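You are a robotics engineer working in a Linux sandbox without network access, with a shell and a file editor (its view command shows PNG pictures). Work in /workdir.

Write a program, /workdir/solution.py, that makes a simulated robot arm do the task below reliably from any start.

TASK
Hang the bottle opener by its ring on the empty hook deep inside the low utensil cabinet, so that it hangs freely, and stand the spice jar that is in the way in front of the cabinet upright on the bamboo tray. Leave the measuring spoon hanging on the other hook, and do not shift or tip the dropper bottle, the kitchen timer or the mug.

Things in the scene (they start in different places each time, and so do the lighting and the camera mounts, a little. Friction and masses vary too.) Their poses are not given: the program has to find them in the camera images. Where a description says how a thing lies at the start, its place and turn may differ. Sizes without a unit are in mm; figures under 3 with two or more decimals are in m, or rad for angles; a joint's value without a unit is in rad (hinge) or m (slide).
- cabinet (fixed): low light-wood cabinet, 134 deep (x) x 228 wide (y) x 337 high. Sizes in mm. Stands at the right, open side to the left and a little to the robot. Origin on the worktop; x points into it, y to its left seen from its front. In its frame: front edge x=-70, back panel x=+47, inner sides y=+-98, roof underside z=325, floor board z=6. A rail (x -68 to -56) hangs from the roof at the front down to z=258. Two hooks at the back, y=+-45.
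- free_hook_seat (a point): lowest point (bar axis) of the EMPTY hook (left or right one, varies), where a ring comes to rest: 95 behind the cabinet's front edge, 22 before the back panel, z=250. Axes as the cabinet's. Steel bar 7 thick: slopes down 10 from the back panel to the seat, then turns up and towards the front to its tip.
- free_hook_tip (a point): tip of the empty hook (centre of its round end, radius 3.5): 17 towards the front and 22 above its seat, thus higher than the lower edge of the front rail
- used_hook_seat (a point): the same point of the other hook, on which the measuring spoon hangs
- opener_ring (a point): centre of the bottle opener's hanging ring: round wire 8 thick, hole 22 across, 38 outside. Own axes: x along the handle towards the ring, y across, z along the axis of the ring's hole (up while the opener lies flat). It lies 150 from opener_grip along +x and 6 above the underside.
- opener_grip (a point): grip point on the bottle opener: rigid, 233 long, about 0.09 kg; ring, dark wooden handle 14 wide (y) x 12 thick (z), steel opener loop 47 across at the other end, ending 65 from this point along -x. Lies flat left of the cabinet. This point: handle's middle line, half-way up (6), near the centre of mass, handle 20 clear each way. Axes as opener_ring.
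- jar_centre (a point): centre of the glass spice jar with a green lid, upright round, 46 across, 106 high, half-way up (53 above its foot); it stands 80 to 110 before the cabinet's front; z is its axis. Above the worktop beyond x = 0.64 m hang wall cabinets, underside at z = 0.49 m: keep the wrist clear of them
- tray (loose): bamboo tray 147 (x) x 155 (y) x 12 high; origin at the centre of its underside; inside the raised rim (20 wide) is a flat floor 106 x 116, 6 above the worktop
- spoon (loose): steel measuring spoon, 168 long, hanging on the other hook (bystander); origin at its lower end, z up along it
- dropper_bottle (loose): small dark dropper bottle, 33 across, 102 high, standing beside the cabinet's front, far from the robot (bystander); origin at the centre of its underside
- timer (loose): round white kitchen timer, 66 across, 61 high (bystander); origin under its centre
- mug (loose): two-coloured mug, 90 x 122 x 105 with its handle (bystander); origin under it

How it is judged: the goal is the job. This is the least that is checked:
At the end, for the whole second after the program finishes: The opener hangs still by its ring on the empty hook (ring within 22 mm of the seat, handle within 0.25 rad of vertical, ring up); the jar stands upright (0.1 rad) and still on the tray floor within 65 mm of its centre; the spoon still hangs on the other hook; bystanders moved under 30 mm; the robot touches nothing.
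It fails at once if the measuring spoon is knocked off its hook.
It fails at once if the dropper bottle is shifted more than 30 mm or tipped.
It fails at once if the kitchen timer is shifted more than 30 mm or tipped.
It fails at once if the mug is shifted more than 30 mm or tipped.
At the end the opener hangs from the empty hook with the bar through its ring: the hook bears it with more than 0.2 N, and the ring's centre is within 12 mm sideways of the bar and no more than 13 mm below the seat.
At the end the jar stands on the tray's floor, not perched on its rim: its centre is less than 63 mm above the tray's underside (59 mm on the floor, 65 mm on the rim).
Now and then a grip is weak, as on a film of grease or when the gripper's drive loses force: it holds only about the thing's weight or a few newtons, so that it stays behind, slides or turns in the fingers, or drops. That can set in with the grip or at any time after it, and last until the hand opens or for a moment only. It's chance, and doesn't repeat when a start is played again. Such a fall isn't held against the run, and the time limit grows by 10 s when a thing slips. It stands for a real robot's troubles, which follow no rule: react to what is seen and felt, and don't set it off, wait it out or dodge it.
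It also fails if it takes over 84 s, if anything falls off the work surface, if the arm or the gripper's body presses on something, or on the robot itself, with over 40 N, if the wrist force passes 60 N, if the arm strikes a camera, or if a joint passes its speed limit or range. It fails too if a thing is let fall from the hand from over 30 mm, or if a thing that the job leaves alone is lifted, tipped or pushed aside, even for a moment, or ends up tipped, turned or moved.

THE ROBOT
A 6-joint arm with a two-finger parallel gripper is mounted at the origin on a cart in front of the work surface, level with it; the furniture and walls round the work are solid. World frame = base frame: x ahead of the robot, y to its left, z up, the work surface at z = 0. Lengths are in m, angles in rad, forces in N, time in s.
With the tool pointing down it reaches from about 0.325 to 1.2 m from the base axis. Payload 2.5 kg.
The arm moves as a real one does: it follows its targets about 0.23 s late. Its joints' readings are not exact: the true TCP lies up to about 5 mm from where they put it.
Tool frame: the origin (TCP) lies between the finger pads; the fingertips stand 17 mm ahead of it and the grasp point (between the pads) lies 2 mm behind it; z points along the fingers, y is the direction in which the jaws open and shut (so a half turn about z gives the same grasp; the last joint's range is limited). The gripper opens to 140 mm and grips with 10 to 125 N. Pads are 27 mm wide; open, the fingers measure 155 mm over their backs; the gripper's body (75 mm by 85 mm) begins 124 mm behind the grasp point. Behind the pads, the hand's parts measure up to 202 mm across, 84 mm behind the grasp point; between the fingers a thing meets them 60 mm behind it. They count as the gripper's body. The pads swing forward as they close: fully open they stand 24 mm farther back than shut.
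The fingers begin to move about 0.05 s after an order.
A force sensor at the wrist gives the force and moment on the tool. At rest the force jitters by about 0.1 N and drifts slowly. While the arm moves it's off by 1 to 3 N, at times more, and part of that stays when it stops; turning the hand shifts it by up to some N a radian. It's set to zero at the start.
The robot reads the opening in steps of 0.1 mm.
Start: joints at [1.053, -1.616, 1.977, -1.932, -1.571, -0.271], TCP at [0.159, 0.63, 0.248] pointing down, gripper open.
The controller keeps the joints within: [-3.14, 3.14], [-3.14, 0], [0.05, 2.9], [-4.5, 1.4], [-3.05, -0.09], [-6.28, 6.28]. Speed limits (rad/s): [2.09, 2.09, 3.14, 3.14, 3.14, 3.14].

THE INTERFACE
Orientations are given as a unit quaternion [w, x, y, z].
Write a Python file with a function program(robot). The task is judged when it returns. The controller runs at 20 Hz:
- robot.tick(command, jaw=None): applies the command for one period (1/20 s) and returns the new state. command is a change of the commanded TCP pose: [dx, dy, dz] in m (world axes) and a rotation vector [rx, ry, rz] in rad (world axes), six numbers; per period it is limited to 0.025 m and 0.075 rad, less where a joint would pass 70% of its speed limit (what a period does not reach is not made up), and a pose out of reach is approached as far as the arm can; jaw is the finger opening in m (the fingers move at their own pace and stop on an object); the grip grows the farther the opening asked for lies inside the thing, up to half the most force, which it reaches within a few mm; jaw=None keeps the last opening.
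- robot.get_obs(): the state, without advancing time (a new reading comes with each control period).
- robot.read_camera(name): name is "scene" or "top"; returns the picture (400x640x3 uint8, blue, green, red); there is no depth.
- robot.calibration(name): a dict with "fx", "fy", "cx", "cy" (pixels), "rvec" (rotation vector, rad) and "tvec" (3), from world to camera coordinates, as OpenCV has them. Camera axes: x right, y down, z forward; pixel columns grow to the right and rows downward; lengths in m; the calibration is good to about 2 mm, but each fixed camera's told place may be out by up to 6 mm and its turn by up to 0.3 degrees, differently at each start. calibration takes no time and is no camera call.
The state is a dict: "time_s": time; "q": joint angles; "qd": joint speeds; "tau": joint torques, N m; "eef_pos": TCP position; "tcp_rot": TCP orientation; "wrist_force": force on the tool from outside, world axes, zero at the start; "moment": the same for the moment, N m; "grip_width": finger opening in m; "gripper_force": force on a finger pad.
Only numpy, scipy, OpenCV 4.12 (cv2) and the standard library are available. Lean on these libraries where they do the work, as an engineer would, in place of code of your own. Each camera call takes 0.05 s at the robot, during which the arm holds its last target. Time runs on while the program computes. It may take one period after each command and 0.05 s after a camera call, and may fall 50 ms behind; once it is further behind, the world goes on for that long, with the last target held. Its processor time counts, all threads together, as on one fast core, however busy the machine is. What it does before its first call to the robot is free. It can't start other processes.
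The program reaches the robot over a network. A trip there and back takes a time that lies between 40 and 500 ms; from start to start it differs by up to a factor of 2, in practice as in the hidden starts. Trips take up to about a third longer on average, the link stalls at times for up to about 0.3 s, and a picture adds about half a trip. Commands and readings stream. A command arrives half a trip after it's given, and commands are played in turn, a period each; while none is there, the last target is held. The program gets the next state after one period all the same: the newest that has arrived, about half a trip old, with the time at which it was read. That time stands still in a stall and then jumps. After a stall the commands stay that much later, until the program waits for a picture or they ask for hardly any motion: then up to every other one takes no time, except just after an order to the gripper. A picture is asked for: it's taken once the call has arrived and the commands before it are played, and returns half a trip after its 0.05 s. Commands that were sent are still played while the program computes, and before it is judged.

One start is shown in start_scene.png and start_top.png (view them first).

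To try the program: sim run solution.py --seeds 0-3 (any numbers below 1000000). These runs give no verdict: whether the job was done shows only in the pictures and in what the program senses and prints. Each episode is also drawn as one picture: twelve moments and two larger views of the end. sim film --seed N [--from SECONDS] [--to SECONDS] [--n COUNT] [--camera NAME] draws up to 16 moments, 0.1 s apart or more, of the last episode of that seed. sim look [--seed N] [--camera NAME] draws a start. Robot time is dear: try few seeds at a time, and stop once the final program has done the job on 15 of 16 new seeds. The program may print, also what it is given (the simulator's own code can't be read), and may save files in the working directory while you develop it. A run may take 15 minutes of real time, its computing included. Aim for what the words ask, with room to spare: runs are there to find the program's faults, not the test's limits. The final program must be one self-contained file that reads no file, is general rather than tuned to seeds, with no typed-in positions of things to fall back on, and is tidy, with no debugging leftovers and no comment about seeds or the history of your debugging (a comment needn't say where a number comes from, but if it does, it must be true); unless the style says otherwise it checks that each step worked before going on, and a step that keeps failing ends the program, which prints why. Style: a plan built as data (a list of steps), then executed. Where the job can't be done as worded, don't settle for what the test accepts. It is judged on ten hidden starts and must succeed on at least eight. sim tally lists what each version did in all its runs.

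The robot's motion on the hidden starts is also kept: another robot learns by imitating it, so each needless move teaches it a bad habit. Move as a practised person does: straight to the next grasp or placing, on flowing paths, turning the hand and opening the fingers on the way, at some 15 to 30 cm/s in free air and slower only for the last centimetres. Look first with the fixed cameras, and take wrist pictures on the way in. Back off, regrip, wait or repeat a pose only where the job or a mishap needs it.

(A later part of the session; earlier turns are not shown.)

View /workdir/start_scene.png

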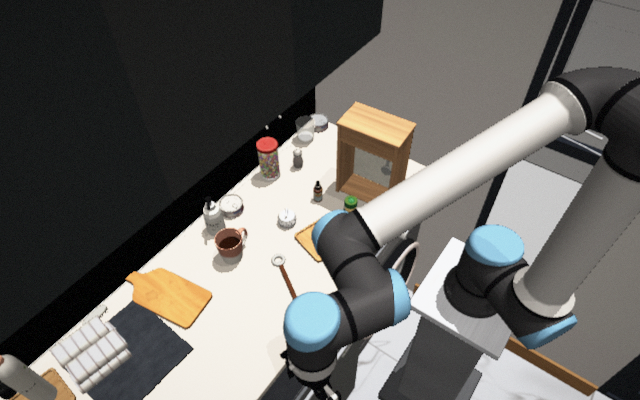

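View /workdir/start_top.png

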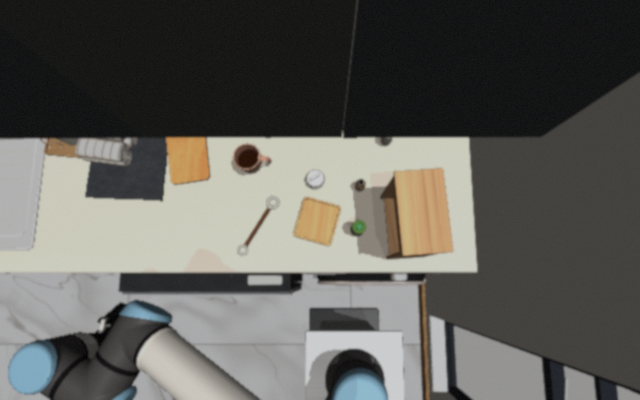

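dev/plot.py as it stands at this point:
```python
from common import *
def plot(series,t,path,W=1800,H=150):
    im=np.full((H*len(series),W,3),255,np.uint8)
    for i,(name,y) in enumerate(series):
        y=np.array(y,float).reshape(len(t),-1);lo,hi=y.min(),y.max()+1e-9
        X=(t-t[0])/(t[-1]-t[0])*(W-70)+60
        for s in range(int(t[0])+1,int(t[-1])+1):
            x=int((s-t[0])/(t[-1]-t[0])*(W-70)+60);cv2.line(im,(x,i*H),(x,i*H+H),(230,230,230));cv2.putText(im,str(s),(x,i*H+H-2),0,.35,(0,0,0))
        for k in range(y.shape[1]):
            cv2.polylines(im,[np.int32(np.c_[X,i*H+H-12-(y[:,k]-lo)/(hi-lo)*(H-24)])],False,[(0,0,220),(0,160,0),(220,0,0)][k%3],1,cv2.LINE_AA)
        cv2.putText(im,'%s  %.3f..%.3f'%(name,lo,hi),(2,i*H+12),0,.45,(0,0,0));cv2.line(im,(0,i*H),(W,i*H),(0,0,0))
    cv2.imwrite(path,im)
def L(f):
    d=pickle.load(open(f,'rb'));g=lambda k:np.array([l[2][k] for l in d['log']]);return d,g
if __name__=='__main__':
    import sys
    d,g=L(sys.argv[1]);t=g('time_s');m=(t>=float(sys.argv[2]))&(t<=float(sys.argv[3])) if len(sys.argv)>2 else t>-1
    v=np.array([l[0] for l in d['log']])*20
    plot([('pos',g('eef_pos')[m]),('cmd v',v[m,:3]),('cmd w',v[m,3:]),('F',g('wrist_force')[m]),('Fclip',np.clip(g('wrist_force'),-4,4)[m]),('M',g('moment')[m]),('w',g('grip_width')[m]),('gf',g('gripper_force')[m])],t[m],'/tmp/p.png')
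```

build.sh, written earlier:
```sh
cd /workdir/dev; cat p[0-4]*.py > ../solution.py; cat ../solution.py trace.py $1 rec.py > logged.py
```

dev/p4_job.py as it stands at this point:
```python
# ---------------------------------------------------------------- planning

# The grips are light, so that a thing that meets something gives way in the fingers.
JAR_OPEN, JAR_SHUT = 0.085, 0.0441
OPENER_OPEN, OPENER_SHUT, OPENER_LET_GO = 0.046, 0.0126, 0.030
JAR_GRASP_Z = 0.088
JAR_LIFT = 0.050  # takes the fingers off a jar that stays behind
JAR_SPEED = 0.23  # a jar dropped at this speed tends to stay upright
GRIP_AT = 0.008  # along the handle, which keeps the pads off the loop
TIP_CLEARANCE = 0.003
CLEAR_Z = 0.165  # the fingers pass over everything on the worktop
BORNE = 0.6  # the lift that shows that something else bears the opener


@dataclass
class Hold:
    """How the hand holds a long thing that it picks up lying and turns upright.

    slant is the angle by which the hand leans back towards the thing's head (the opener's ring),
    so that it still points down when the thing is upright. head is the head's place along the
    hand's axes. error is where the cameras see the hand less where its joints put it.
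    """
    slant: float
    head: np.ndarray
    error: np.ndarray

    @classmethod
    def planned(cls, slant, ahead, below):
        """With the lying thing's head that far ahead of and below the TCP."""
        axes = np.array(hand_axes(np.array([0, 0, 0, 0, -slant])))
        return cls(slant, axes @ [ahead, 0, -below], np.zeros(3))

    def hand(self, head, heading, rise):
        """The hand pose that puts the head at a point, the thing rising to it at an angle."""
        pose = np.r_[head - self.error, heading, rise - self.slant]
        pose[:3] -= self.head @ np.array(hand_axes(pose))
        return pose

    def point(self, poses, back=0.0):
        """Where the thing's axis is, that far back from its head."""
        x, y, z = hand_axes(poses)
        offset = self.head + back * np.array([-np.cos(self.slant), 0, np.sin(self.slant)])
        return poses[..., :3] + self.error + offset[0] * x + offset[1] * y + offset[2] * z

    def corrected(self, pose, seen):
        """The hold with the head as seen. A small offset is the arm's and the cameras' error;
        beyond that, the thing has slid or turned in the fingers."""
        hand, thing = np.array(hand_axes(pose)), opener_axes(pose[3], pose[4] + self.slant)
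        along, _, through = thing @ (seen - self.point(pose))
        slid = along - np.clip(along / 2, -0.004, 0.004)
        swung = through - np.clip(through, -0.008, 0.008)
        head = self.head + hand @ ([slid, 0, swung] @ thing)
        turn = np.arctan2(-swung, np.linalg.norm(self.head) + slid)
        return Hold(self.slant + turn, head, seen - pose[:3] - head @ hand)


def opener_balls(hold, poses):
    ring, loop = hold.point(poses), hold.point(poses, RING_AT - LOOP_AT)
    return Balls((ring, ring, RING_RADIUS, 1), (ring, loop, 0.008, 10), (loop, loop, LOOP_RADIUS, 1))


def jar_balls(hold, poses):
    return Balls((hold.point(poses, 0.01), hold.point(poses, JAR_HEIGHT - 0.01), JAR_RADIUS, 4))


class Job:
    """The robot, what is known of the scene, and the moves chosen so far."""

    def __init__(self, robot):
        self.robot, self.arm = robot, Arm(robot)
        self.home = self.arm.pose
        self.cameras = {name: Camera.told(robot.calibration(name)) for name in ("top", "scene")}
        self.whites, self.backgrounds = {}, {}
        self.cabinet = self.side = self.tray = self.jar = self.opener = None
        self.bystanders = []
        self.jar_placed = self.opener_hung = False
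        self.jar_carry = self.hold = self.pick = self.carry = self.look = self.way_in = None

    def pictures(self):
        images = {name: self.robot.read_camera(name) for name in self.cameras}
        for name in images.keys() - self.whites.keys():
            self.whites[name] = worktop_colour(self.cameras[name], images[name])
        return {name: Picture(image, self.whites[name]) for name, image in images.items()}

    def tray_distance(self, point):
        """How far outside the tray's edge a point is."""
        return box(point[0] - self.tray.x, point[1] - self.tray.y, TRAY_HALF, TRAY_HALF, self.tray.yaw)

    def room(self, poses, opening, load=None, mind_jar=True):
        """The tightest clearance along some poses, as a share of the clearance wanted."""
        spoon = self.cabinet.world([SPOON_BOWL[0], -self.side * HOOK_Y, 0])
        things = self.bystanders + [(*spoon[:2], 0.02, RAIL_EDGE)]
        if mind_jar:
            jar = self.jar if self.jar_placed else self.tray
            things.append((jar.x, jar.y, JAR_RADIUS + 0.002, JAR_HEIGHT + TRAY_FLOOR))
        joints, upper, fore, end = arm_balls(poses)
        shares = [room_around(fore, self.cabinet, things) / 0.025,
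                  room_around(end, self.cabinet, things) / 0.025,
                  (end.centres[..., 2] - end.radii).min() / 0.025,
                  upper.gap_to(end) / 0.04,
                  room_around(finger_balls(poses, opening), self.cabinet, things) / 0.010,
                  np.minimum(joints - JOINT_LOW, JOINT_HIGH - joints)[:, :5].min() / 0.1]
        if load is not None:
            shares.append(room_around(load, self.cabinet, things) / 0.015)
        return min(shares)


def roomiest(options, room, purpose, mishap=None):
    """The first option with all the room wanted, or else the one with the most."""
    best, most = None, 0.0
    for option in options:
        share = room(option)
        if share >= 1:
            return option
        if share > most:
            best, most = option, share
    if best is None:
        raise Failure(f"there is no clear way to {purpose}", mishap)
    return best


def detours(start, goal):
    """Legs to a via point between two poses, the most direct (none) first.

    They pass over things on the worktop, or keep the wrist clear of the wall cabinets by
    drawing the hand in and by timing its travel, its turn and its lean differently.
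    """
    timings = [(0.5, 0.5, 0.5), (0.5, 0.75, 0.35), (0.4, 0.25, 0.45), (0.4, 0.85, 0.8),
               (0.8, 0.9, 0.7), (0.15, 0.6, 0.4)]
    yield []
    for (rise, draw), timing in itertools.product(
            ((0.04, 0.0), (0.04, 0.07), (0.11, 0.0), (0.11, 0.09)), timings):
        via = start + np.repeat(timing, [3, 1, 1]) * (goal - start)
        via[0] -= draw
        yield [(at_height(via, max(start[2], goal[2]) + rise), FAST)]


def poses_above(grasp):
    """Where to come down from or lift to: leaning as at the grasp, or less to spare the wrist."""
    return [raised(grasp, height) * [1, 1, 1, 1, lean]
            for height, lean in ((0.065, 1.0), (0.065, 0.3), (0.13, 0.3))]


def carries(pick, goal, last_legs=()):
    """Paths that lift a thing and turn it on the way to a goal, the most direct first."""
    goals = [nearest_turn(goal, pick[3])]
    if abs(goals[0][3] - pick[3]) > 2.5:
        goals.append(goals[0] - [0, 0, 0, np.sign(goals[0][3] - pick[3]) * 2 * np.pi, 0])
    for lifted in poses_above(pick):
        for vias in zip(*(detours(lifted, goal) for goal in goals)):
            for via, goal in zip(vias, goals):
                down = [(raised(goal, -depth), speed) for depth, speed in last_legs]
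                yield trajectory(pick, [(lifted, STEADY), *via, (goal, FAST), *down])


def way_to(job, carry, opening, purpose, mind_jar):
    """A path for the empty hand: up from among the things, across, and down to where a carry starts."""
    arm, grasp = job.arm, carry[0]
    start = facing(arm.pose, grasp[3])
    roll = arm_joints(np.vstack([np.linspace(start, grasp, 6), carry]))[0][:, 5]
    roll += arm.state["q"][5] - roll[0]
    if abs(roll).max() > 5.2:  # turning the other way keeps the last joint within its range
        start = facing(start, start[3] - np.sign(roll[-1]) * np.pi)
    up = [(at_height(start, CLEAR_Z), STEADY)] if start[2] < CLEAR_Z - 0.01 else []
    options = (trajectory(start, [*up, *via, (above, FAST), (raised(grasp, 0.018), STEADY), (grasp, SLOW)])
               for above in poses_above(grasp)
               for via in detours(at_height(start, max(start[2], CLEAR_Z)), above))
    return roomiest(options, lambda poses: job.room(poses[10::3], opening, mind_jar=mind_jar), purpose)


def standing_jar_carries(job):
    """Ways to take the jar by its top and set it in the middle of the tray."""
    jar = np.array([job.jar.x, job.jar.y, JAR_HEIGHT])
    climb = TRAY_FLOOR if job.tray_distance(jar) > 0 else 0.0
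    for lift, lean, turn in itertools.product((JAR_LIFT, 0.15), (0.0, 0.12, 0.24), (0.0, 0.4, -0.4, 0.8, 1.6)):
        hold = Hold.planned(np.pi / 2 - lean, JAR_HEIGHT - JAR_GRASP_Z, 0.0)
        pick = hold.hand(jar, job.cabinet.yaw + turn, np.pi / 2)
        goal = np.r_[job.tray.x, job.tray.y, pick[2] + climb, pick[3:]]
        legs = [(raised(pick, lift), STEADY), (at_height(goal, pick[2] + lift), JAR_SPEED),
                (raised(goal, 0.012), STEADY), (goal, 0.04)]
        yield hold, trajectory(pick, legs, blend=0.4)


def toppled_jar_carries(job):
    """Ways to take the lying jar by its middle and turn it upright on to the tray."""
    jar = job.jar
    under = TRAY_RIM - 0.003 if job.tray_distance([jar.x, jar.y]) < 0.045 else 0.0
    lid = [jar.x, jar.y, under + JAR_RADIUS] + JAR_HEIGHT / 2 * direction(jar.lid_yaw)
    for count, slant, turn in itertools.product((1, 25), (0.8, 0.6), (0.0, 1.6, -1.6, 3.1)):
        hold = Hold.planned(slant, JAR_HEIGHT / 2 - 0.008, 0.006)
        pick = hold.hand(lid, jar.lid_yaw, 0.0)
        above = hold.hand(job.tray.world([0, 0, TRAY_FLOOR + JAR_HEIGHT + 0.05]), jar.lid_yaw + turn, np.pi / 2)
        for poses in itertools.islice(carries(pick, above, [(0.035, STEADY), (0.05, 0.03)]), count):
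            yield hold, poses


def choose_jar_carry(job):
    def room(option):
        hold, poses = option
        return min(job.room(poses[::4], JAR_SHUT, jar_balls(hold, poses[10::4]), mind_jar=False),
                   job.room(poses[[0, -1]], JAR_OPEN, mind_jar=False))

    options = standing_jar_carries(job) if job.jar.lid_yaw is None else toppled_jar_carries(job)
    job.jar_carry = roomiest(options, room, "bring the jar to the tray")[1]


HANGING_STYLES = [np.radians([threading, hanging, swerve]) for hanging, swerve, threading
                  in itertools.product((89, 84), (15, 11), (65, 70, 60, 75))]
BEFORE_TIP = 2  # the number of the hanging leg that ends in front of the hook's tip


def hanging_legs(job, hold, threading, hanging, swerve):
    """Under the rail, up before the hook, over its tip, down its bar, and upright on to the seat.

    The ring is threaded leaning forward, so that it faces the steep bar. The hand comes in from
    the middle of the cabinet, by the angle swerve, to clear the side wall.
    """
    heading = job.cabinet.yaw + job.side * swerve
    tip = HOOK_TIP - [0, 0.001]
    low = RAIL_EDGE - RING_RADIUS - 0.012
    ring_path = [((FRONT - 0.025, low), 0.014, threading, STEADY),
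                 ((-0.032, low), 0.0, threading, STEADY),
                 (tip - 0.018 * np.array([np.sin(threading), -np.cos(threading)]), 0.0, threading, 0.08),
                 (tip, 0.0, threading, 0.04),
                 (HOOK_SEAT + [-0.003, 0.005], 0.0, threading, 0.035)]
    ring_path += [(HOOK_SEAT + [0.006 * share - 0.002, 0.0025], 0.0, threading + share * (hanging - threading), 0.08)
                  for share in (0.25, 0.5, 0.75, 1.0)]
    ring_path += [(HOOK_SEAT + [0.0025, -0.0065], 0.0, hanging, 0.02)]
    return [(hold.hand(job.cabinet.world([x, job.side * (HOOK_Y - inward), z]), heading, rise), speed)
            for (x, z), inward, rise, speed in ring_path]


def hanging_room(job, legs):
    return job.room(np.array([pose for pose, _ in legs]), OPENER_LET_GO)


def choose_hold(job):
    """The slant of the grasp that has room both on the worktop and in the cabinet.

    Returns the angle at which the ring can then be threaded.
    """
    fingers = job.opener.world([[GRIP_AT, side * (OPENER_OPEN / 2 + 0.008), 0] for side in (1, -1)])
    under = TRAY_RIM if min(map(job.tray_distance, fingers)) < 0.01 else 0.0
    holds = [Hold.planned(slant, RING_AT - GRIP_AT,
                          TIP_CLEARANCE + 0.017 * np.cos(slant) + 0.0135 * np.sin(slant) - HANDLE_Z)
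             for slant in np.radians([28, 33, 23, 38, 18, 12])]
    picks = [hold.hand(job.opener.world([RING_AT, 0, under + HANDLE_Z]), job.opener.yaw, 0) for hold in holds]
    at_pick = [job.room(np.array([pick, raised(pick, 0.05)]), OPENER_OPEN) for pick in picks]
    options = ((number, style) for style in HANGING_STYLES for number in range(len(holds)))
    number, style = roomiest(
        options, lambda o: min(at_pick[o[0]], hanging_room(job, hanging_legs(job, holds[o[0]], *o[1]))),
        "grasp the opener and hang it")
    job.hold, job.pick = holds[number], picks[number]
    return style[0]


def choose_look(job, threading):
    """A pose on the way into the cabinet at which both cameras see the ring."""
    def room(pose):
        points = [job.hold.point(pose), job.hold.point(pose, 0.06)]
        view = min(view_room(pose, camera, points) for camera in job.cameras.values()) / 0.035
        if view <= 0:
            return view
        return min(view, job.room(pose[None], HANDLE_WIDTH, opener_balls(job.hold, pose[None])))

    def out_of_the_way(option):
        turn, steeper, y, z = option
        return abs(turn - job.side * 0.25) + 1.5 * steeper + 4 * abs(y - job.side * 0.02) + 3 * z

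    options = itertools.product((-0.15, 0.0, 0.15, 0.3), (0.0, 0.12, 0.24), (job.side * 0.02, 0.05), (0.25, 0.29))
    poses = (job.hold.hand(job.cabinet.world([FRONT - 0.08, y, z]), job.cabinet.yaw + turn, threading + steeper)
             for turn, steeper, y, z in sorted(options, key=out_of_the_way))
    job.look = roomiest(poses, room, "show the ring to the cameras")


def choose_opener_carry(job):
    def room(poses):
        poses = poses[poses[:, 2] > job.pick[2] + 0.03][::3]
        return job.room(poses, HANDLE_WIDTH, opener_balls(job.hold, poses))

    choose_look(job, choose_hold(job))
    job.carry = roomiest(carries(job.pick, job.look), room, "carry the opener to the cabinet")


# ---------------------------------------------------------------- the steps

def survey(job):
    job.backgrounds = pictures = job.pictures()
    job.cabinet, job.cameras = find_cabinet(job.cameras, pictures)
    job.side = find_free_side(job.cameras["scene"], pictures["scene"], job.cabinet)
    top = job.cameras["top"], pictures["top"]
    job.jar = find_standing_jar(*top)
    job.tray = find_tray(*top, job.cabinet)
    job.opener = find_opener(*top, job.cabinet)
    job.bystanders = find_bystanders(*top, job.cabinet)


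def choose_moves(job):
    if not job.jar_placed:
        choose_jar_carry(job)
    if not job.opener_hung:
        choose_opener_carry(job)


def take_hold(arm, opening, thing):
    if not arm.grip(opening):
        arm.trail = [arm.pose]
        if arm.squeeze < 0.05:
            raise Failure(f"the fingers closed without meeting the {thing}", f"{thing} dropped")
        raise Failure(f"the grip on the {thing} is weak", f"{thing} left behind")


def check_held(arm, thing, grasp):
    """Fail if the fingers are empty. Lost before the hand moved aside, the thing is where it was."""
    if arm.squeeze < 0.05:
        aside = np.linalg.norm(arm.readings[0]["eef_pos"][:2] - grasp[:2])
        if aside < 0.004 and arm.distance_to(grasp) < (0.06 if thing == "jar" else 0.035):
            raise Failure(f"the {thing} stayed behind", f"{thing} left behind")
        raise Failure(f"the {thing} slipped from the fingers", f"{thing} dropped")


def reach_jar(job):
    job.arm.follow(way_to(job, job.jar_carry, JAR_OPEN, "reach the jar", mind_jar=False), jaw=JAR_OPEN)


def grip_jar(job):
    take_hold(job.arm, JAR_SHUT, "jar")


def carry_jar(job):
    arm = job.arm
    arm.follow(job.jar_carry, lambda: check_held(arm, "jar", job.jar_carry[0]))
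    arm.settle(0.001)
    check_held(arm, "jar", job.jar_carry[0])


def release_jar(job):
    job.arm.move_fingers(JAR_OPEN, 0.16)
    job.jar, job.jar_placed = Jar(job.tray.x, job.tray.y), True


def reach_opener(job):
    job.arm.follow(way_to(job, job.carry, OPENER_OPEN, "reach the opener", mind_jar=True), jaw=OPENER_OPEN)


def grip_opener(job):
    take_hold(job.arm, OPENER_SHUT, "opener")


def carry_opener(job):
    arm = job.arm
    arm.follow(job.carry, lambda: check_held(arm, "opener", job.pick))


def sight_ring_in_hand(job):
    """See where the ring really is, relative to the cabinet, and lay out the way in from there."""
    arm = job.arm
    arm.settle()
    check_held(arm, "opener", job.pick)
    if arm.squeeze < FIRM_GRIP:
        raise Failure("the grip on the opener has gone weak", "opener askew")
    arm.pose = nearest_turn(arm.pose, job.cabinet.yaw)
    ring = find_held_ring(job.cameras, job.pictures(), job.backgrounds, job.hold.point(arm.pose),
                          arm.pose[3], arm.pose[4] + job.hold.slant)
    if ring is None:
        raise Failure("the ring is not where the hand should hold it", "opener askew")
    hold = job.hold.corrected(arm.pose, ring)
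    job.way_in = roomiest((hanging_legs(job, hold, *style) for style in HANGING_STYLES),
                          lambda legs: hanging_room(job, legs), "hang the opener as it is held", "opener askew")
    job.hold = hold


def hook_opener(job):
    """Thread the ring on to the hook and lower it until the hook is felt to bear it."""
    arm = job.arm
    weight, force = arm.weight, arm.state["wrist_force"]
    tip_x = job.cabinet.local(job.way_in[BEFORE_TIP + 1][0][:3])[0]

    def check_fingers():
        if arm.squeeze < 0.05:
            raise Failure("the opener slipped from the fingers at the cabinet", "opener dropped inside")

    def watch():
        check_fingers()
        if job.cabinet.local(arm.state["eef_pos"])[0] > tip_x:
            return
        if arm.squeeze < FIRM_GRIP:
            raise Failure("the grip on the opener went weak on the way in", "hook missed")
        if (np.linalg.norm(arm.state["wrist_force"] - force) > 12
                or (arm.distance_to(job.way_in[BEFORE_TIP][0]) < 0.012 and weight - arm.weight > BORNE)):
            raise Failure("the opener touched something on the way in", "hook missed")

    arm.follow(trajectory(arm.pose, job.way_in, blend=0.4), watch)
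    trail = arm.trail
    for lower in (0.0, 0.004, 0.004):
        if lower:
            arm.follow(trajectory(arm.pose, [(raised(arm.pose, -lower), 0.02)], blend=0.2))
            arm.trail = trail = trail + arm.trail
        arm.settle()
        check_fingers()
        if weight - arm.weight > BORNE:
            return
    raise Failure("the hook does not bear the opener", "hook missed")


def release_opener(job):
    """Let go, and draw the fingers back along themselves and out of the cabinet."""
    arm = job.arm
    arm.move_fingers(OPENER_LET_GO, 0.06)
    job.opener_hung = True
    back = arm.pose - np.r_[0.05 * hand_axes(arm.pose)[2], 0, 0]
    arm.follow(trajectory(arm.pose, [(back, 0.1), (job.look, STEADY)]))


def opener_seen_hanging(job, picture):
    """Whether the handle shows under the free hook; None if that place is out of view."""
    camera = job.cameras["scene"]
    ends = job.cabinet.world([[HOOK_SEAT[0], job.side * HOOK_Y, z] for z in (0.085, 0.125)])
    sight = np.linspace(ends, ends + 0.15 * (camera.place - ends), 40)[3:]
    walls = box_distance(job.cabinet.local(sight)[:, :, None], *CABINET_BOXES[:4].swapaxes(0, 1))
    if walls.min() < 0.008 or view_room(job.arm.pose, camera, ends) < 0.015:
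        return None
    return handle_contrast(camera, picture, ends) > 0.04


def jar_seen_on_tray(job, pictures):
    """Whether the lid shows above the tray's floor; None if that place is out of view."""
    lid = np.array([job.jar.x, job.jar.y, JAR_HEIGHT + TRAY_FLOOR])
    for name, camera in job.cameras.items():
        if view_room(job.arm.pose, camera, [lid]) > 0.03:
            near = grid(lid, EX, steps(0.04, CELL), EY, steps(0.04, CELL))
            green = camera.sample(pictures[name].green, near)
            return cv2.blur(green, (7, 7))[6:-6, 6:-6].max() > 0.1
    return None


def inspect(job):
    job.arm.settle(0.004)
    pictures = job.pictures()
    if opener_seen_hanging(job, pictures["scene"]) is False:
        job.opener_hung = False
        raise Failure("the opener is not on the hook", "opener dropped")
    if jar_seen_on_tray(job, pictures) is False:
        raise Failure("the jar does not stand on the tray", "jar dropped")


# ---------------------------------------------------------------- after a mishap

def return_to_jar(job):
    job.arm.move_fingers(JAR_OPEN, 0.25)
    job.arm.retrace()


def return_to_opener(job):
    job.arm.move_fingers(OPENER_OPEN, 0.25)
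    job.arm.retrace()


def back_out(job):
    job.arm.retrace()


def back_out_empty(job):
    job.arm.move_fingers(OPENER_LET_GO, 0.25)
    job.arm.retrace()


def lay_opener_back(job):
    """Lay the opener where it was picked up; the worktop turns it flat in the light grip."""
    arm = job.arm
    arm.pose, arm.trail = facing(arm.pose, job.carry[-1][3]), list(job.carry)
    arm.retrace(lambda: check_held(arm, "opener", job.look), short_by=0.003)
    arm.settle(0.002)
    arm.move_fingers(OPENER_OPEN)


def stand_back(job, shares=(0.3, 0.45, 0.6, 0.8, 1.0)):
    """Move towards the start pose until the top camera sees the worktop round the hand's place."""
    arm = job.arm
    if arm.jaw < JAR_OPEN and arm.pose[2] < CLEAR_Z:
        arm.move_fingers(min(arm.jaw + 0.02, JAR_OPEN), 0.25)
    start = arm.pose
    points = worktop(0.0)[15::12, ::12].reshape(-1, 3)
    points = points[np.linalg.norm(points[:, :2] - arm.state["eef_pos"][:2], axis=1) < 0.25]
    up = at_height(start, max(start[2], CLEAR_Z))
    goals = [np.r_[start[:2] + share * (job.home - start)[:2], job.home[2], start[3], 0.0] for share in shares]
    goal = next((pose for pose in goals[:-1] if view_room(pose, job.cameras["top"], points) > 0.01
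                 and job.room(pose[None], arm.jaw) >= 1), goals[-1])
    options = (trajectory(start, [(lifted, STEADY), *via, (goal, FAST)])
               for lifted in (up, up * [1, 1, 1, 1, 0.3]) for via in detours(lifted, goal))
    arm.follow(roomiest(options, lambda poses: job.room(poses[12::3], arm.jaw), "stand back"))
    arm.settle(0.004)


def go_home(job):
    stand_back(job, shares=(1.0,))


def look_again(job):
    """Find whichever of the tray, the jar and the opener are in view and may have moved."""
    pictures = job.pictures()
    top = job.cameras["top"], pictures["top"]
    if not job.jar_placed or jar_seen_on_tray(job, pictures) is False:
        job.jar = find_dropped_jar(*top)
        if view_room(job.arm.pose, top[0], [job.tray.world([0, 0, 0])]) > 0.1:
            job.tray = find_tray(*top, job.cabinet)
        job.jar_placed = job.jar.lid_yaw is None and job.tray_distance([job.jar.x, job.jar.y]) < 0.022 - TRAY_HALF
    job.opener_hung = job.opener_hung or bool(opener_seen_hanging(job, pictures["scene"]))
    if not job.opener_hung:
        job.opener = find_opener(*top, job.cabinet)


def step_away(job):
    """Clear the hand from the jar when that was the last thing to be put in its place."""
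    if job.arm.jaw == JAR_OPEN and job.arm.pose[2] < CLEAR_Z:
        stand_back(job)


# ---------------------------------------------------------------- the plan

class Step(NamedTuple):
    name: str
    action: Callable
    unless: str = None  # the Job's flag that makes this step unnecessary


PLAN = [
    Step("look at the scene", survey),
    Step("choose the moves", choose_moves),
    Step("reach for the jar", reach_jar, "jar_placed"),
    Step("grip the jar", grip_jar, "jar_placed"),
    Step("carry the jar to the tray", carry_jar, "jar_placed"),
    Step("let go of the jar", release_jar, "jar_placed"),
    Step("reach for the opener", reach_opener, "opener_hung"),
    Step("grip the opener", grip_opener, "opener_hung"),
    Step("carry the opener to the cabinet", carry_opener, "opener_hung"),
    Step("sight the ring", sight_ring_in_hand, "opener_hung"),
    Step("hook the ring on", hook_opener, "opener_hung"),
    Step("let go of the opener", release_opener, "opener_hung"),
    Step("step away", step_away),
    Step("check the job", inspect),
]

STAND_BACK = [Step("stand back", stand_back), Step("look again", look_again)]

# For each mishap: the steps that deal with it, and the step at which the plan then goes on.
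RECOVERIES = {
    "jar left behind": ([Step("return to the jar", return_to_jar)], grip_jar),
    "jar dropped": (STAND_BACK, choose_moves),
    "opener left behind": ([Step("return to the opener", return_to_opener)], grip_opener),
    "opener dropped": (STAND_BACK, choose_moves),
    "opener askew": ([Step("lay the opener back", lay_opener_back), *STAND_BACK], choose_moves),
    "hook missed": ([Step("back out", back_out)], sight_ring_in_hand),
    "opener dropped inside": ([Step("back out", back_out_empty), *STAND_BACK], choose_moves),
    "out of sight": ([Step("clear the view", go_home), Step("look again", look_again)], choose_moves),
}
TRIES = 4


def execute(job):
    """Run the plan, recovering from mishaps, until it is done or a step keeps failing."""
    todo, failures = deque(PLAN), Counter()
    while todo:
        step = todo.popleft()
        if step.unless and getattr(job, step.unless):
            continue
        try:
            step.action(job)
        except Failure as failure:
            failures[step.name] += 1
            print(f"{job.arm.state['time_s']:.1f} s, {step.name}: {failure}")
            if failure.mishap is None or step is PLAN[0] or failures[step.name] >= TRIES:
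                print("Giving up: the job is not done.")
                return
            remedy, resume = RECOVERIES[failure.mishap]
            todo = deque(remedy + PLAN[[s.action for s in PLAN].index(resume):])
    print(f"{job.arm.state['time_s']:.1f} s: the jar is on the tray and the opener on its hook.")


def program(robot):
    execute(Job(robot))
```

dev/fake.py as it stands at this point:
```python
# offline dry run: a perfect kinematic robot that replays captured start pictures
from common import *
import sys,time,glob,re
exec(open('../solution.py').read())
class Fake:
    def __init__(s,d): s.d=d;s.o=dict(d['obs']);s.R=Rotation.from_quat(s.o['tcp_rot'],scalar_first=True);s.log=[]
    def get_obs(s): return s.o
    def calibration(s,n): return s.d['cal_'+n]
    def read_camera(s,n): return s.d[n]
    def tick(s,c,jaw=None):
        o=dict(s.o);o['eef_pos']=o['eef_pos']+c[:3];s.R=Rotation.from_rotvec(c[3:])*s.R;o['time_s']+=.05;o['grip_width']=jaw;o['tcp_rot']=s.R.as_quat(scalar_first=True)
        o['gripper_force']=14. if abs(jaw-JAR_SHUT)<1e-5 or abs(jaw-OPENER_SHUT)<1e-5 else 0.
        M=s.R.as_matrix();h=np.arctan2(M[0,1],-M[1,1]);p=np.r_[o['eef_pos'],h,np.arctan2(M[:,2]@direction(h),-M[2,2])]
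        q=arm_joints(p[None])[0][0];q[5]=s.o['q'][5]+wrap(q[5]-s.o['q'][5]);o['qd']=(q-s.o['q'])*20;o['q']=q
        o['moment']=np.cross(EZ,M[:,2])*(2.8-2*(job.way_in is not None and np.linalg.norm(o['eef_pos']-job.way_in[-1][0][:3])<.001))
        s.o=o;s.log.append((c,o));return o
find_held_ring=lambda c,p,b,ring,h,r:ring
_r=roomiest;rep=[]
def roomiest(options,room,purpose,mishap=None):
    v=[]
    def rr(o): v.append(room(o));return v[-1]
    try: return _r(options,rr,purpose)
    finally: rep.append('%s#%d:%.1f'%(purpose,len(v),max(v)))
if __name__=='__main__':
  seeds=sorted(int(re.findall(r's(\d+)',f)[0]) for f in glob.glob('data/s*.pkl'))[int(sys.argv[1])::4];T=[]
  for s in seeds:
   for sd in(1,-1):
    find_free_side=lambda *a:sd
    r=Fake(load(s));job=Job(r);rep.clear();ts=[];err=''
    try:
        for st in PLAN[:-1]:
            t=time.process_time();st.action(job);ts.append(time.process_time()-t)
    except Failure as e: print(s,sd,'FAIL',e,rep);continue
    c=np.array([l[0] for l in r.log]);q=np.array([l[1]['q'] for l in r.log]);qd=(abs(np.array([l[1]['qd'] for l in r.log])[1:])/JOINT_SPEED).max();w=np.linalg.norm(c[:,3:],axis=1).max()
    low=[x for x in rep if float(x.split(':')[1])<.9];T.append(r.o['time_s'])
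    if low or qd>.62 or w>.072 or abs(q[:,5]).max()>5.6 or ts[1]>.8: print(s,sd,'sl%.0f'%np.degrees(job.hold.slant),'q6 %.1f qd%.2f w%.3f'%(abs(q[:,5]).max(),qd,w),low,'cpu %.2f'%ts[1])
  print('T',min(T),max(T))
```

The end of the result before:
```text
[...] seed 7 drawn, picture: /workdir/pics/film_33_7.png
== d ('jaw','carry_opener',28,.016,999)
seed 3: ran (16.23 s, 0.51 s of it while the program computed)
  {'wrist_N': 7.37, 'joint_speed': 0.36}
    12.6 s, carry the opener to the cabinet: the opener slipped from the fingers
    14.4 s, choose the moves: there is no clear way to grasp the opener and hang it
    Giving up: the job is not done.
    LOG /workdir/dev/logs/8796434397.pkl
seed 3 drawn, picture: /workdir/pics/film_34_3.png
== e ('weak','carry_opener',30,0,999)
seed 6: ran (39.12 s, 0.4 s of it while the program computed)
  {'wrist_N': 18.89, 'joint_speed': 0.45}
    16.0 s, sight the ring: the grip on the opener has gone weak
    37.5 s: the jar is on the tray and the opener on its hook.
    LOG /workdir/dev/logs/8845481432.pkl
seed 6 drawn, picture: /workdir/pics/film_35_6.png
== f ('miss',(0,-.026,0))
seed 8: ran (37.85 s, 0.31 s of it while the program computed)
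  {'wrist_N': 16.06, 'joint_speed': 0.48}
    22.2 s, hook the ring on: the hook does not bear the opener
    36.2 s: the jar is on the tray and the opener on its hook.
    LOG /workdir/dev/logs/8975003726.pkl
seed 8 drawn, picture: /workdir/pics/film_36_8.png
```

```bash
cd /workdir/dev; cat > lastpics.py <<'E'
from plot import *
import sys
rows=[]
for f in sys.argv[1:]:
    d,g=L(f);S=d['notes']['steps'];print(f,[(s['name'],s['tick']) for s in S][5:]);s=S[-1];print(s['jar'],s['tray'],s['opener'],s['pose'].round(3),g('grip_width')[-1],g('gripper_force')[-1])
    P={p[0]:p[2] for p in d['pics']};rows.append(np.hstack([cv2.resize(P['top'][120:300,170:490],None,fx=2.5,fy=2.5,interpolation=cv2.INTER_CUBIC),cv2.resize(P['scene'][140:320,170:490],None,fx=2.5,fy=2.5,interpolation=cv2.INTER_CUBIC)]))
cv2.imwrite('/tmp/a.png',np.vstack(rows))
E
python3 lastpics.py logs/8727872759.pkl logs/8751362084.pkl logs/8796434397.pkl
```

View /tmp/a.png

```text
logs/8727872759.pkl [('stand_back', 162), ('look_again', 162), ('choose_moves', 162), ('reach_jar', 162)]
{'x': np.float64(0.5368351800669625), 'y': np.float64(0.03229266313093745), 'lid_yaw': np.float64(0.5235987755982988)} {'x': np.float64(0.4520000000000001), 'y': np.float64(0.25200000000000067), 'yaw': np.float64(1.2566370614359172)} {'x': np.float64(0.44888547811397167), 'y': np.float64(0.43381456420062103), 'yaw': np.float64(5.671480400749658)} [ 0.329  0.303  0.248 -1.361  0.   ] 0.06405 0.0
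logs/8751362084.pkl [('look_again', 203), ('choose_moves', 203), ('reach_jar', 245), ('grip_jar', 270), ('return_to_jar', 280), ('grip_jar', 302), ('return_to_jar', 312), ('grip_jar', 334), ('return_to_jar', 344), ('grip_jar', 366)]
{'x': np.float64(0.41935440271455193), 'y': np.float64(0.5060101490422257), 'lid_yaw': np.float64(4.50294947014537)} {'x': np.float64(0.4280000000000001), 'y': np.float64(0.4960000000000009), 'yaw': np.float64(1.4660765716752369)} {'x': np.float64(0.3992963701833549), 'y': np.float64(0.19990267775713252), 'yaw': np.float64(5.1673166016311765)} [ 0.418  0.498  0.038  4.503 -0.8  ] 0.044164 1.6363657920010155
logs/8796434397.pkl [('release_jar', 145), ('reach_opener', 197), ('grip_opener', 207), ('carry_opener', 240), ('stand_back', 276), ('look_again', 276), ('choose_moves', 276)]
{'x': np.float64(0.4280000000000001), 'y': np.float64(0.0640000000000005), 'lid_yaw': None} {'x': np.float64(0.4280000000000001), 'y': np.float64(0.0640000000000005), 'yaw': np.float64(1.4660765716752369)} {'x': np.float64(0.4422127453257734), 'y': np.float64(0.13248527800961724), 'yaw': np.float64(5.195715446250272)} [0.291 0.326 0.248 5.107 0.   ] 0.015982 0.0
```

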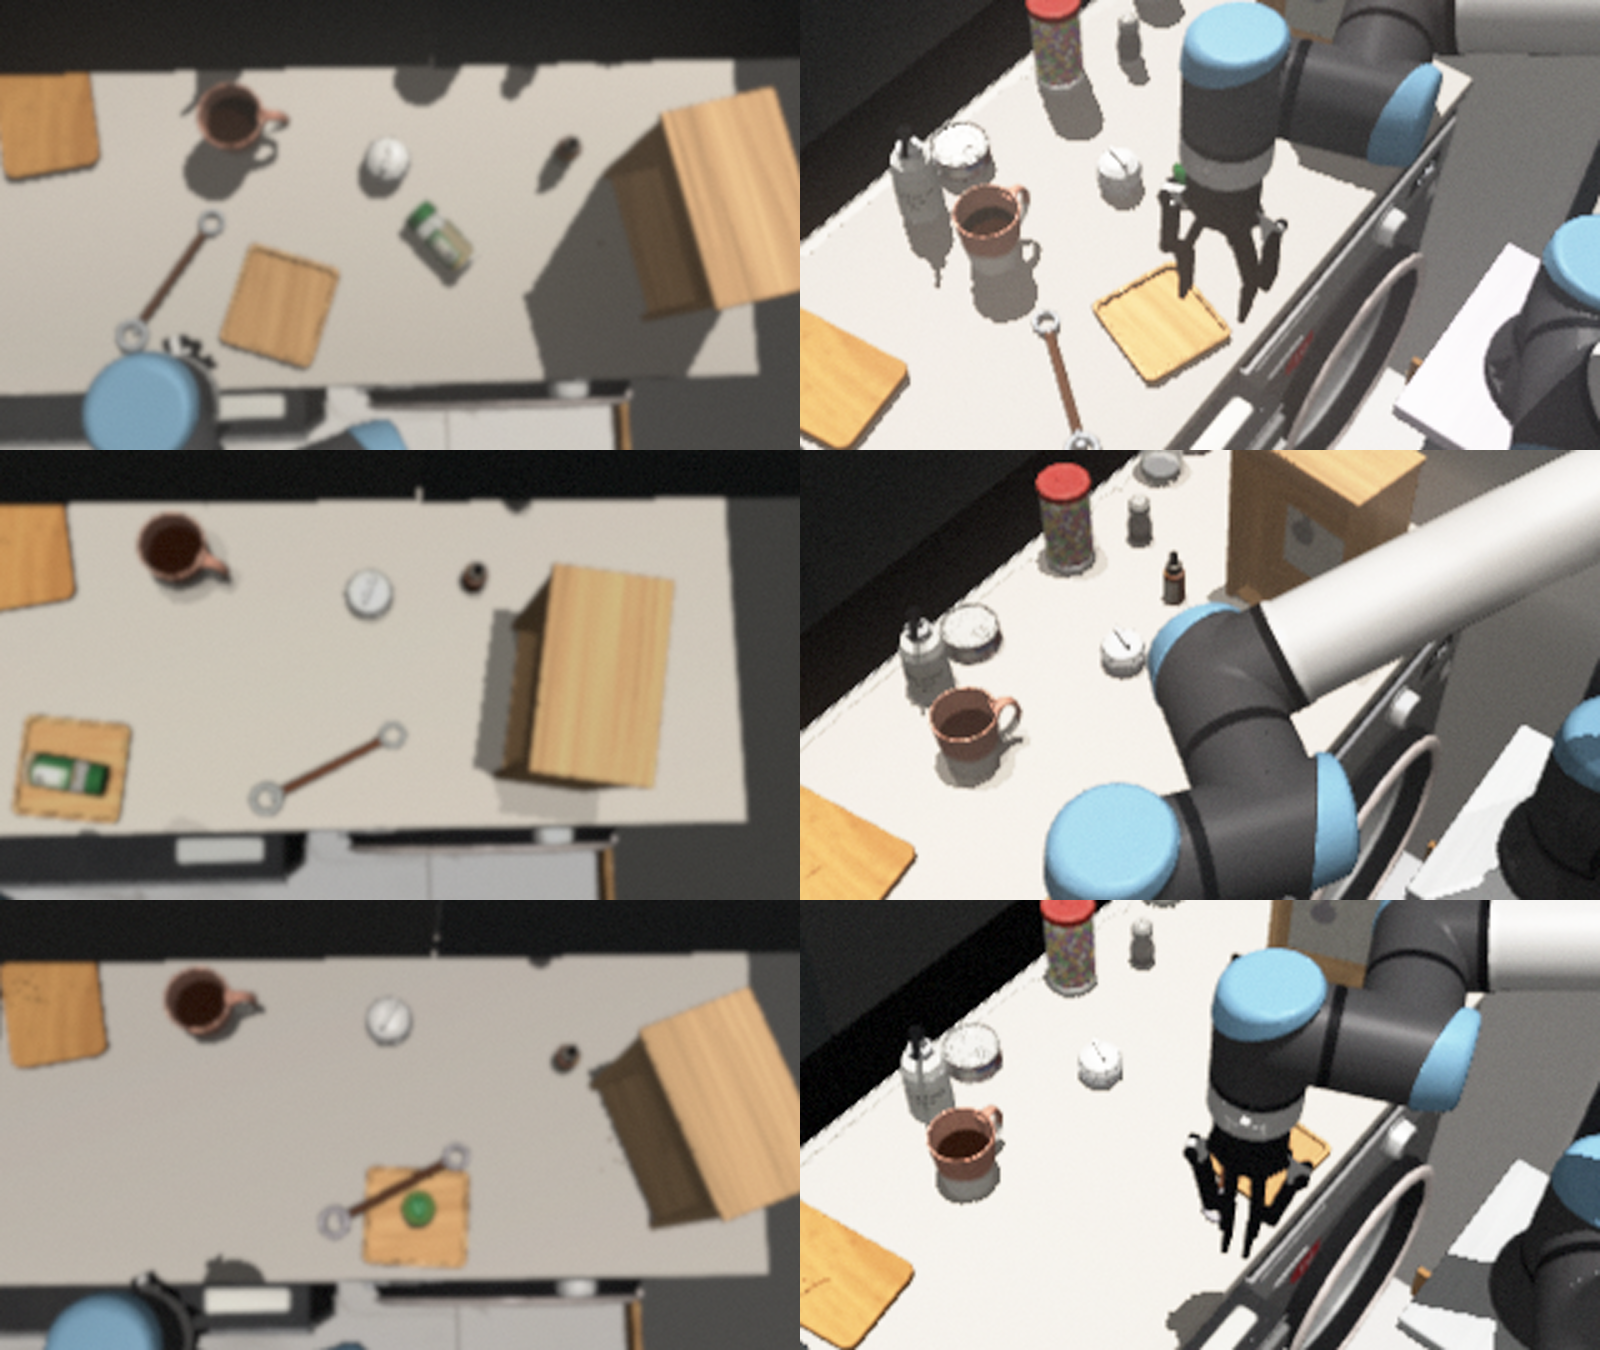

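```bash
cd /workdir/dev; python3 - <<'E'
s=open('p4_job.py').read()
s=s.replace("JAR_OPEN, JAR_SHUT = 0.085, 0.0441","JAR_OPEN, LID_SHUT, BODY_SHUT = 0.085, 0.0441, 0.0432")
s=s.replace('''JAR_GRASP_Z = 0.088
JAR_LIFT = 0.050  # takes the fingers off a jar that stays behind
JAR_SPEED = 0.23  # a jar dropped at this speed tends to stay upright
''','''# The jar is carried low by its lid: if it slips, the fingers feel it go and it has little way to fall.
JAR_GRASP_Z, JAR_LIFT, JAR_SPEED = 0.102, 0.030, 0.21
''')
s=s.replace("job.room(poses[::4], JAR_SHUT,","job.room(poses[::4], LID_SHUT,").replace('take_hold(job.arm, JAR_SHUT, "jar")','take_hold(job.arm, LID_SHUT if job.jar.lid_yaw is None else BODY_SHUT, "jar")')
s=s.replace("itertools.product((1, 25), (0.8, 0.6), (0.0, 1.6, -1.6, 3.1))","itertools.product((1, 8), (0.8, 0.6, 0.45), (0.0, 1.6, -1.6, 3.1))")
s=s.replace("job.room(poses[[0, -1]], JAR_OPEN, mind_jar=False))","job.room(poses[[0, 8, 12, -1]], JAR_OPEN, mind_jar=False))")
s=s.replace('''(0.06 if thing == "jar" else 0.035)''','0.035')
a=s.index("def choose_hold(job)");b=s.index("    at_pick = [job.room")
s=s[:a]+'''def opener_grasp(job, slant, along):
    """The hold and the hand pose that take the lying opener that far along from its grip point."""
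    fingers = job.opener.world([[along, side * (OPENER_OPEN / 2 + 0.008), 0] for side in (1, -1)])
    under = TRAY_RIM if min(map(job.tray_distance, fingers)) < 0.01 else 0.0
    height = TIP_CLEARANCE + 0.017 * np.cos(slant) + 0.0135 * abs(np.sin(slant))
    hold = Hold.planned(slant, RING_AT - along, height - HANDLE_Z)
    return hold, hold.hand(job.opener.world([RING_AT, 0, under + HANDLE_Z]), job.opener.yaw, 0)


def choose_hold(job):
    """The slant of the grasp that has room both on the worktop and in the cabinet.

    Returns the angle at which the ring can then be threaded.
    """
    holds, picks = zip(*(opener_grasp(job, slant, GRIP_AT) for slant in np.radians([28, 33, 23, 38, 18, 12])))
'''+s[b:]
s=s.replace("for number in range(len(holds)))","for number in range(len(holds)) if at_pick[number] > 0)")
a=s.index("def choose_opener_carry(job)");b=s.index("# ---------------------------------------------------------------- the steps")
s=s[:a]+'''def opener_carry_room(job, hold, poses):
    poses = poses[poses[:, 2] > poses[0, 2] + 0.03][::3]
    return job.room(poses, HANDLE_WIDTH, opener_balls(hold, poses))


def choose_opener_carry(job):
    choose_look(job, choose_hold(job))
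    job.carry = roomiest(carries(job.pick, job.look), lambda poses: opener_carry_room(job, job.hold, poses),
                         "carry the opener to the cabinet")


def choose_opener_shift(job):
    """Any grasp that reaches an opener which has fallen awkwardly, and a way back to where it first lay."""
    grasps = (opener_grasp(job, slant, along) for along in (GRIP_AT, 0.03, 0.055, 0.08)
              for slant in (0.0, -0.3, 0.3, -0.6, 0.6))
    job.hold, job.pick = roomiest(grasps, lambda g: job.room(np.array([g[1], raised(g[1], 0.05)]), OPENER_OPEN),
                                  "grasp the opener")
    above = job.hold.hand(job.first_place.world([RING_AT, 0, 0.07]), job.first_place.yaw, 0)
    job.carry = roomiest(carries(job.pick, above, [(0.04, STEADY), (0.056, SLOW)]),
                         lambda poses: opener_carry_room(job, job.hold, poses), "shift the opener")


'''+s[b:]
s=s.replace('''    if not job.opener_hung:
        choose_opener_carry(job)
''','''    job.opener_clear = True
    if not job.opener_hung:
        try:
            choose_opener_carry(job)
        except Failure:
            if job.opener is job.first_place:
                raise
            job.opener_clear = False
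            choose_opener_shift(job)
''')
s=s.replace("job.opener = find_opener(*top, job.cabinet)\n    job.bystanders","job.opener = job.first_place = find_opener(*top, job.cabinet)\n    job.bystanders")
s=s.replace("self.jar = self.opener = None","self.jar = self.opener = self.first_place = None").replace("self.jar_placed = self.opener_hung = False","self.jar_placed = self.opener_clear = self.opener_hung = False")
s=s.replace('''def sight_ring_in_hand(job):''','''def lay_opener_down(job):
    job.arm.settle(0.002)
    check_held(job.arm, "opener", job.pick)
    job.arm.move_fingers(OPENER_OPEN)
    job.opener = job.first_place
    choose_moves(job)


def sight_ring_in_hand(job):''')
s=s.replace('''    Step("reach for the opener", reach_opener, "opener_hung"),''','''    Step("reach for the hemmed-in opener", reach_opener, "opener_clear"),
    Step("grip the hemmed-in opener", grip_opener, "opener_clear"),
    Step("shift the opener into the clear", carry_opener, "opener_clear"),
    Step("lay the opener down", lay_opener_down, "opener_clear"),
    Step("reach for the opener", reach_opener, "opener_hung"),''')
a=s.index("def execute(job)");b=s.index("def program")
s=s[:a]+'''def execute(job):
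    """Run the plan, recovering from mishaps, until it is done or a step keeps failing."""
    remedy, done, failures = [], 0, Counter()
    while remedy or done < len(PLAN):
        if remedy:
            step, *remedy = remedy
        else:
            step, done = PLAN[done], done + 1
        if step.unless and getattr(job, step.unless):
            continue
        try:
            step.action(job)
        except Failure as failure:
            failures[step] += 1
            print(f"{job.arm.state['time_s']:.1f} s, {step.name}: {failure}")
            if failure.mishap is None or step is PLAN[0] or failures[step] >= TRIES:
                print("Giving up: the job is not done.")
                return
            remedy, resume = RECOVERIES[failure.mishap]
            done = max(number for number, earlier in enumerate(PLAN[:done + 1]) if earlier.action is resume)
    print(f"{job.arm.state['time_s']:.1f} s: the jar is on the tray and the opener on its hook.")


'''+s[b:]
s=s.replace("the step at which the plan then goes on.","the earlier step that the plan goes back to.")
open('p4_job.py','w').write(s)
E
sh build.sh; cat > dbg.py <<'E'
from plot import *
import fake;from fake import *
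d,g=L(sys.argv[1]);s=d['notes']['steps'][-1]
r=Fake(dict(obs=d['obs'],cal_top=d['cal_top'],cal_scene=d['cal_scene'],**{p[0]:p[2] for p in d['pics'][:2]}));job=Job(r);fake.job=job;survey(job)
job.jar=Jar(**s['jar']);job.opener=Frame(**s['opener']);job.arm.pose=s['pose'];job.arm.readings.append(d['log'][-1][2]);job.jar_placed=len(sys.argv)>2
t=time.process_time()
try:
    choose_moves(job)
    if not job.jar_placed: print(job.jar_carry[0],job.jar_carry[-1]);way_to(job,job.jar_carry,JAR_OPEN,'reach',False)
    else: print(job.opener_clear,job.pick);way_to(job,job.carry,OPENER_OPEN,'reach',True)
except Failure as e: print(e)
print(rep,time.process_time()-t)
if not job.jar_placed:
  for h in(0,.02,.04,.065):
    for l in(1,.3):
      P=(raised(job.jar_carry[0],h)*[1,1,1,1,l])[None];j,u,f,e=arm_balls(P);print(h,l,room_around(e,job.cabinet,job.bystanders),room_around(finger_balls(P,.085),job.cabinet,job.bystanders),np.minimum(j-JOINT_LOW,JOINT_HIGH-j)[0,:5])
E
sed -i 's/JAR_SHUT/LID_SHUT/' fake.py; python3 dbg.py logs/8727872759.pkl; python3 dbg.py logs/8796434397.pkl 1
```

```text
[ 0.5438  0.0363  0.0293  0.5236 -0.8   ] [0.4552 0.2469 0.067  2.1236 0.7708]
there is no clear way to reach
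['bring the jar to the tray#108:0.4', 'grasp the opener and hang it#1:1.2', 'show the ring to the cameras#19:1.4', 'carry the opener to the cabinet#16:1.1', 'reach#75:-0.0'] 1.7080414649999995
0 1 0.03499837381565023 0.03536715071960109 [3.1201 1.1527 0.988  2.8923 1.0992]
0 0.3 0.050791782809033875 0.07400853339719977 [2.9795 1.4517 0.6614 2.3298 1.3284]
0.02 1 0.052902535030021 0.04907389943961761 [3.1201 1.1761 0.9986 2.9263 1.0992]
0.02 0.3 0.031264502134195696 0.07795274874958097 [2.9795 1.4803 0.6768 2.3738 1.3284]
0.04 1 0.03290253503002098 0.06338412687212643 [3.1201 1.1985 1.0105 2.9394 1.0992]
0.04 0.3 0.012039141938085668 0.0823661298781941 [2.9795 1.5073 0.6935 2.4174 1.3284]
0.065 1 0.007902535030021071 0.07975079265026909 [3.1201 1.2251 1.0269 2.8964 1.0992]
0.065 0.3 -0.010884467100229882 0.08836884509710485 [2.9795 1.5386 0.7161 2.4713 1.3284]
Traceback (most recent call last):
  File "/workdir/dev/fake.py", line 22, in roomiest
    try: return _r(options,rr,purpose)
                ~~^^^^^^^^^^^^^^^^^^^^
  File "<string>", line 902, in roomiest
fake.Failure: there is no clear way to grasp the opener and hang it

During handling of the above exception, another exception occurred:

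Traceback (most recent call last):
  File "/workdir/dev/dbg.py", line 8, in <module>
    choose_moves(job)
    ~~~~~~~~~~~~^^^^^
  File "<string>", line 1105, in choose_moves
  File "<string>", line 1070, in choose_opener_carry
  File "<string>", line 1038, in choose_hold
  File "/workdir/dev/fake.py", line 23, in roomiest
    finally: rep.append('%s#%d:%.1f'%(purpose,len(v),max(v)))
                                                     ~~~^^^
ValueError: max() iterable argument is empty
```

```bash
cd /workdir/dev; python3 - <<'E'
s=open('p4_job.py').read()
a=s.index("def detours(");b=s.index("def way_to(")
s=s[:a]+'''# A via point: its rise above both ends, how far it is drawn towards the robot, and the shares
# of the travel, the turn and the lean done by then. None is the direct way.
DETOURS = [None, *itertools.product(
    ((0.04, 0.0), (0.04, 0.07), (0.11, 0.0), (0.11, 0.09)),
    ((0.5, 0.5, 0.5), (0.5, 0.75, 0.35), (0.4, 0.25, 0.45), (0.4, 0.85, 0.8), (0.8, 0.9, 0.7), (0.15, 0.6, 0.4)))]


def legs_across(start, goal, detour):
    """Legs from one pose to another. A detour passes over things on the worktop, or keeps the
    wrist clear of the wall cabinets."""
    if detour is None:
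        return [(goal, FAST)]
    (rise, draw), shares = detour
    via = start + np.repeat(shares, [3, 1, 1]) * (goal - start)
    via[0] -= draw
    return [(at_height(via, max(start[2], goal[2]) + rise), FAST), (goal, FAST)]


def poses_above(grasp):
    """Where to come down from or lift to: leaning as at the grasp, or less to spare the wrist."""
    return [(grasp + [-draw * abs(grasp[4]), 0, height, 0, 0]) * [1, 1, 1, 1, lean]
            for height, lean, draw in ((0.065, 1.0, 0), (0.065, 0.3, 0), (0.075, 0.4, 0.08), (0.13, 0.3, 0))]


def carries(pick, goal, last_legs=()):
    """Paths that lift a thing and turn it on the way to a goal, the most direct first."""
    goals = [nearest_turn(goal, pick[3])]
    if abs(goals[0][3] - pick[3]) > 2.5:
        goals.append(goals[0] - [0, 0, 0, np.sign(goals[0][3] - pick[3]) * 2 * np.pi, 0])
    for detour, lifted, goal in itertools.product(DETOURS, poses_above(pick), goals):
        down = [(raised(goal, -depth), speed) for depth, speed in last_legs]
        yield trajectory(pick, [(lifted, STEADY), *legs_across(lifted, goal, detour), *down])


'''+s[b:]
a=s.index("    up = [(at_height(start, CLEAR_Z)");b=s.index("    return roomiest(options, lambda poses: job.room(poses[10::3]")
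s=s[:a]+'''    clear = at_height(start, max(start[2], CLEAR_Z))
    down = [(raised(grasp, 0.018), STEADY), (grasp, SLOW)]
    options = (trajectory(start, [(clear, STEADY), *legs_across(clear, above, detour), *down])
               for detour, above in itertools.product(DETOURS, poses_above(grasp)))
'''+s[b:]
s=s.replace('''    options = (trajectory(start, [(lifted, STEADY), *via, (goal, FAST)])
               for lifted in (up, up * [1, 1, 1, 1, 0.3]) for via in detours(lifted, goal))''','''    options = (trajectory(start, [(lifted, STEADY), *legs_across(lifted, goal, detour)])
               for detour, lifted in itertools.product(DETOURS, (up, up * [1, 1, 1, 1, 0.3])))''')
s=s.replace("itertools.product((1, 8), (0.8, 0.6, 0.45), (0.0, 1.6, -1.6, 3.1))","itertools.product((0.8, 0.6), (0.0, 1.6, -1.6, 3.1))").replace("for count, slant, turn in","for slant, turn in").replace("(0.05, 0.03)]), count):","(0.05, 0.03)]), 8):")
s=s.replace("CLEAR_Z = 0.165","CLEAR_Z = 0.160")
open('p4_job.py','w').write(s)
E
sh build.sh; sed -i 's/max(v)))/max(v,default=-9)))/; s/for st in PLAN\[:-1\]:/for st in [x for x in PLAN[:-1] if x.unless!="opener_clear"]:/' fake.py; export OMP_NUM_THREADS=1; python3 dbg.py logs/8727872759.pkl | head -3; python3 dbg.py logs/8796434397.pkl 1; for k in 0 1 2 3; do python3 fake.py $k > /tmp/o$k & done; wait; cat /tmp/o[0-3]
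```

```text
[ 0.5436  0.0363  0.0292  0.5236 -0.7985] [0.4552 0.2469 0.067  2.1236 0.7708]
['bring the jar to the tray#64:0.7', 'grasp the opener and hang it#1:1.2', 'show the ring to the cameras#19:1.4', 'carry the opener to the cabinet#32:1.1', 'reach#100:0.5'] 1.698863845
0 1 0.035101946998000885 0.035568833365487856 [3.1199 1.1537 0.9867 2.8905 1.0996]
False [0.4459 0.1254 0.0352 5.1957 0.3   ]
['grasp the opener and hang it#0:-9.0', 'grasp the opener#2:1.3', 'shift the opener#100:0.9', 'reach#1:1.3'] 0.5573145589999999
128 1 sl28 q6 2.6 qd0.54 w0.065 [] cpu 1.39
T 17.800000000000118 20.70000000000016
125 1 sl28 q6 5.8 qd0.55 w0.065 [] cpu 0.28
T 17.400000000000112 21.40000000000017
T 17.650000000000116 21.150000000000166
7 1 sl12 q6 2.1 qd0.42 w0.065 ['show the ring to the cameras#48:0.5'] cpu 0.61
7 -1 sl12 q6 2.1 qd0.43 w0.065 ['show the ring to the cameras#48:0.7'] cpu 0.27
139 1 sl12 q6 2.3 qd0.54 w0.065 ['grasp the opener and hang it#64:0.7', 'reach the opener#100:0.8'] cpu 0.51
139 -1 sl12 q6 2.3 qd0.56 w0.065 ['grasp the opener and hang it#64:0.7', 'reach the opener#100:0.8'] cpu 0.54
143 1 sl28 q6 2.2 qd0.41 w0.065 [] cpu 1.20
T 18.250000000000124 21.900000000000176
```

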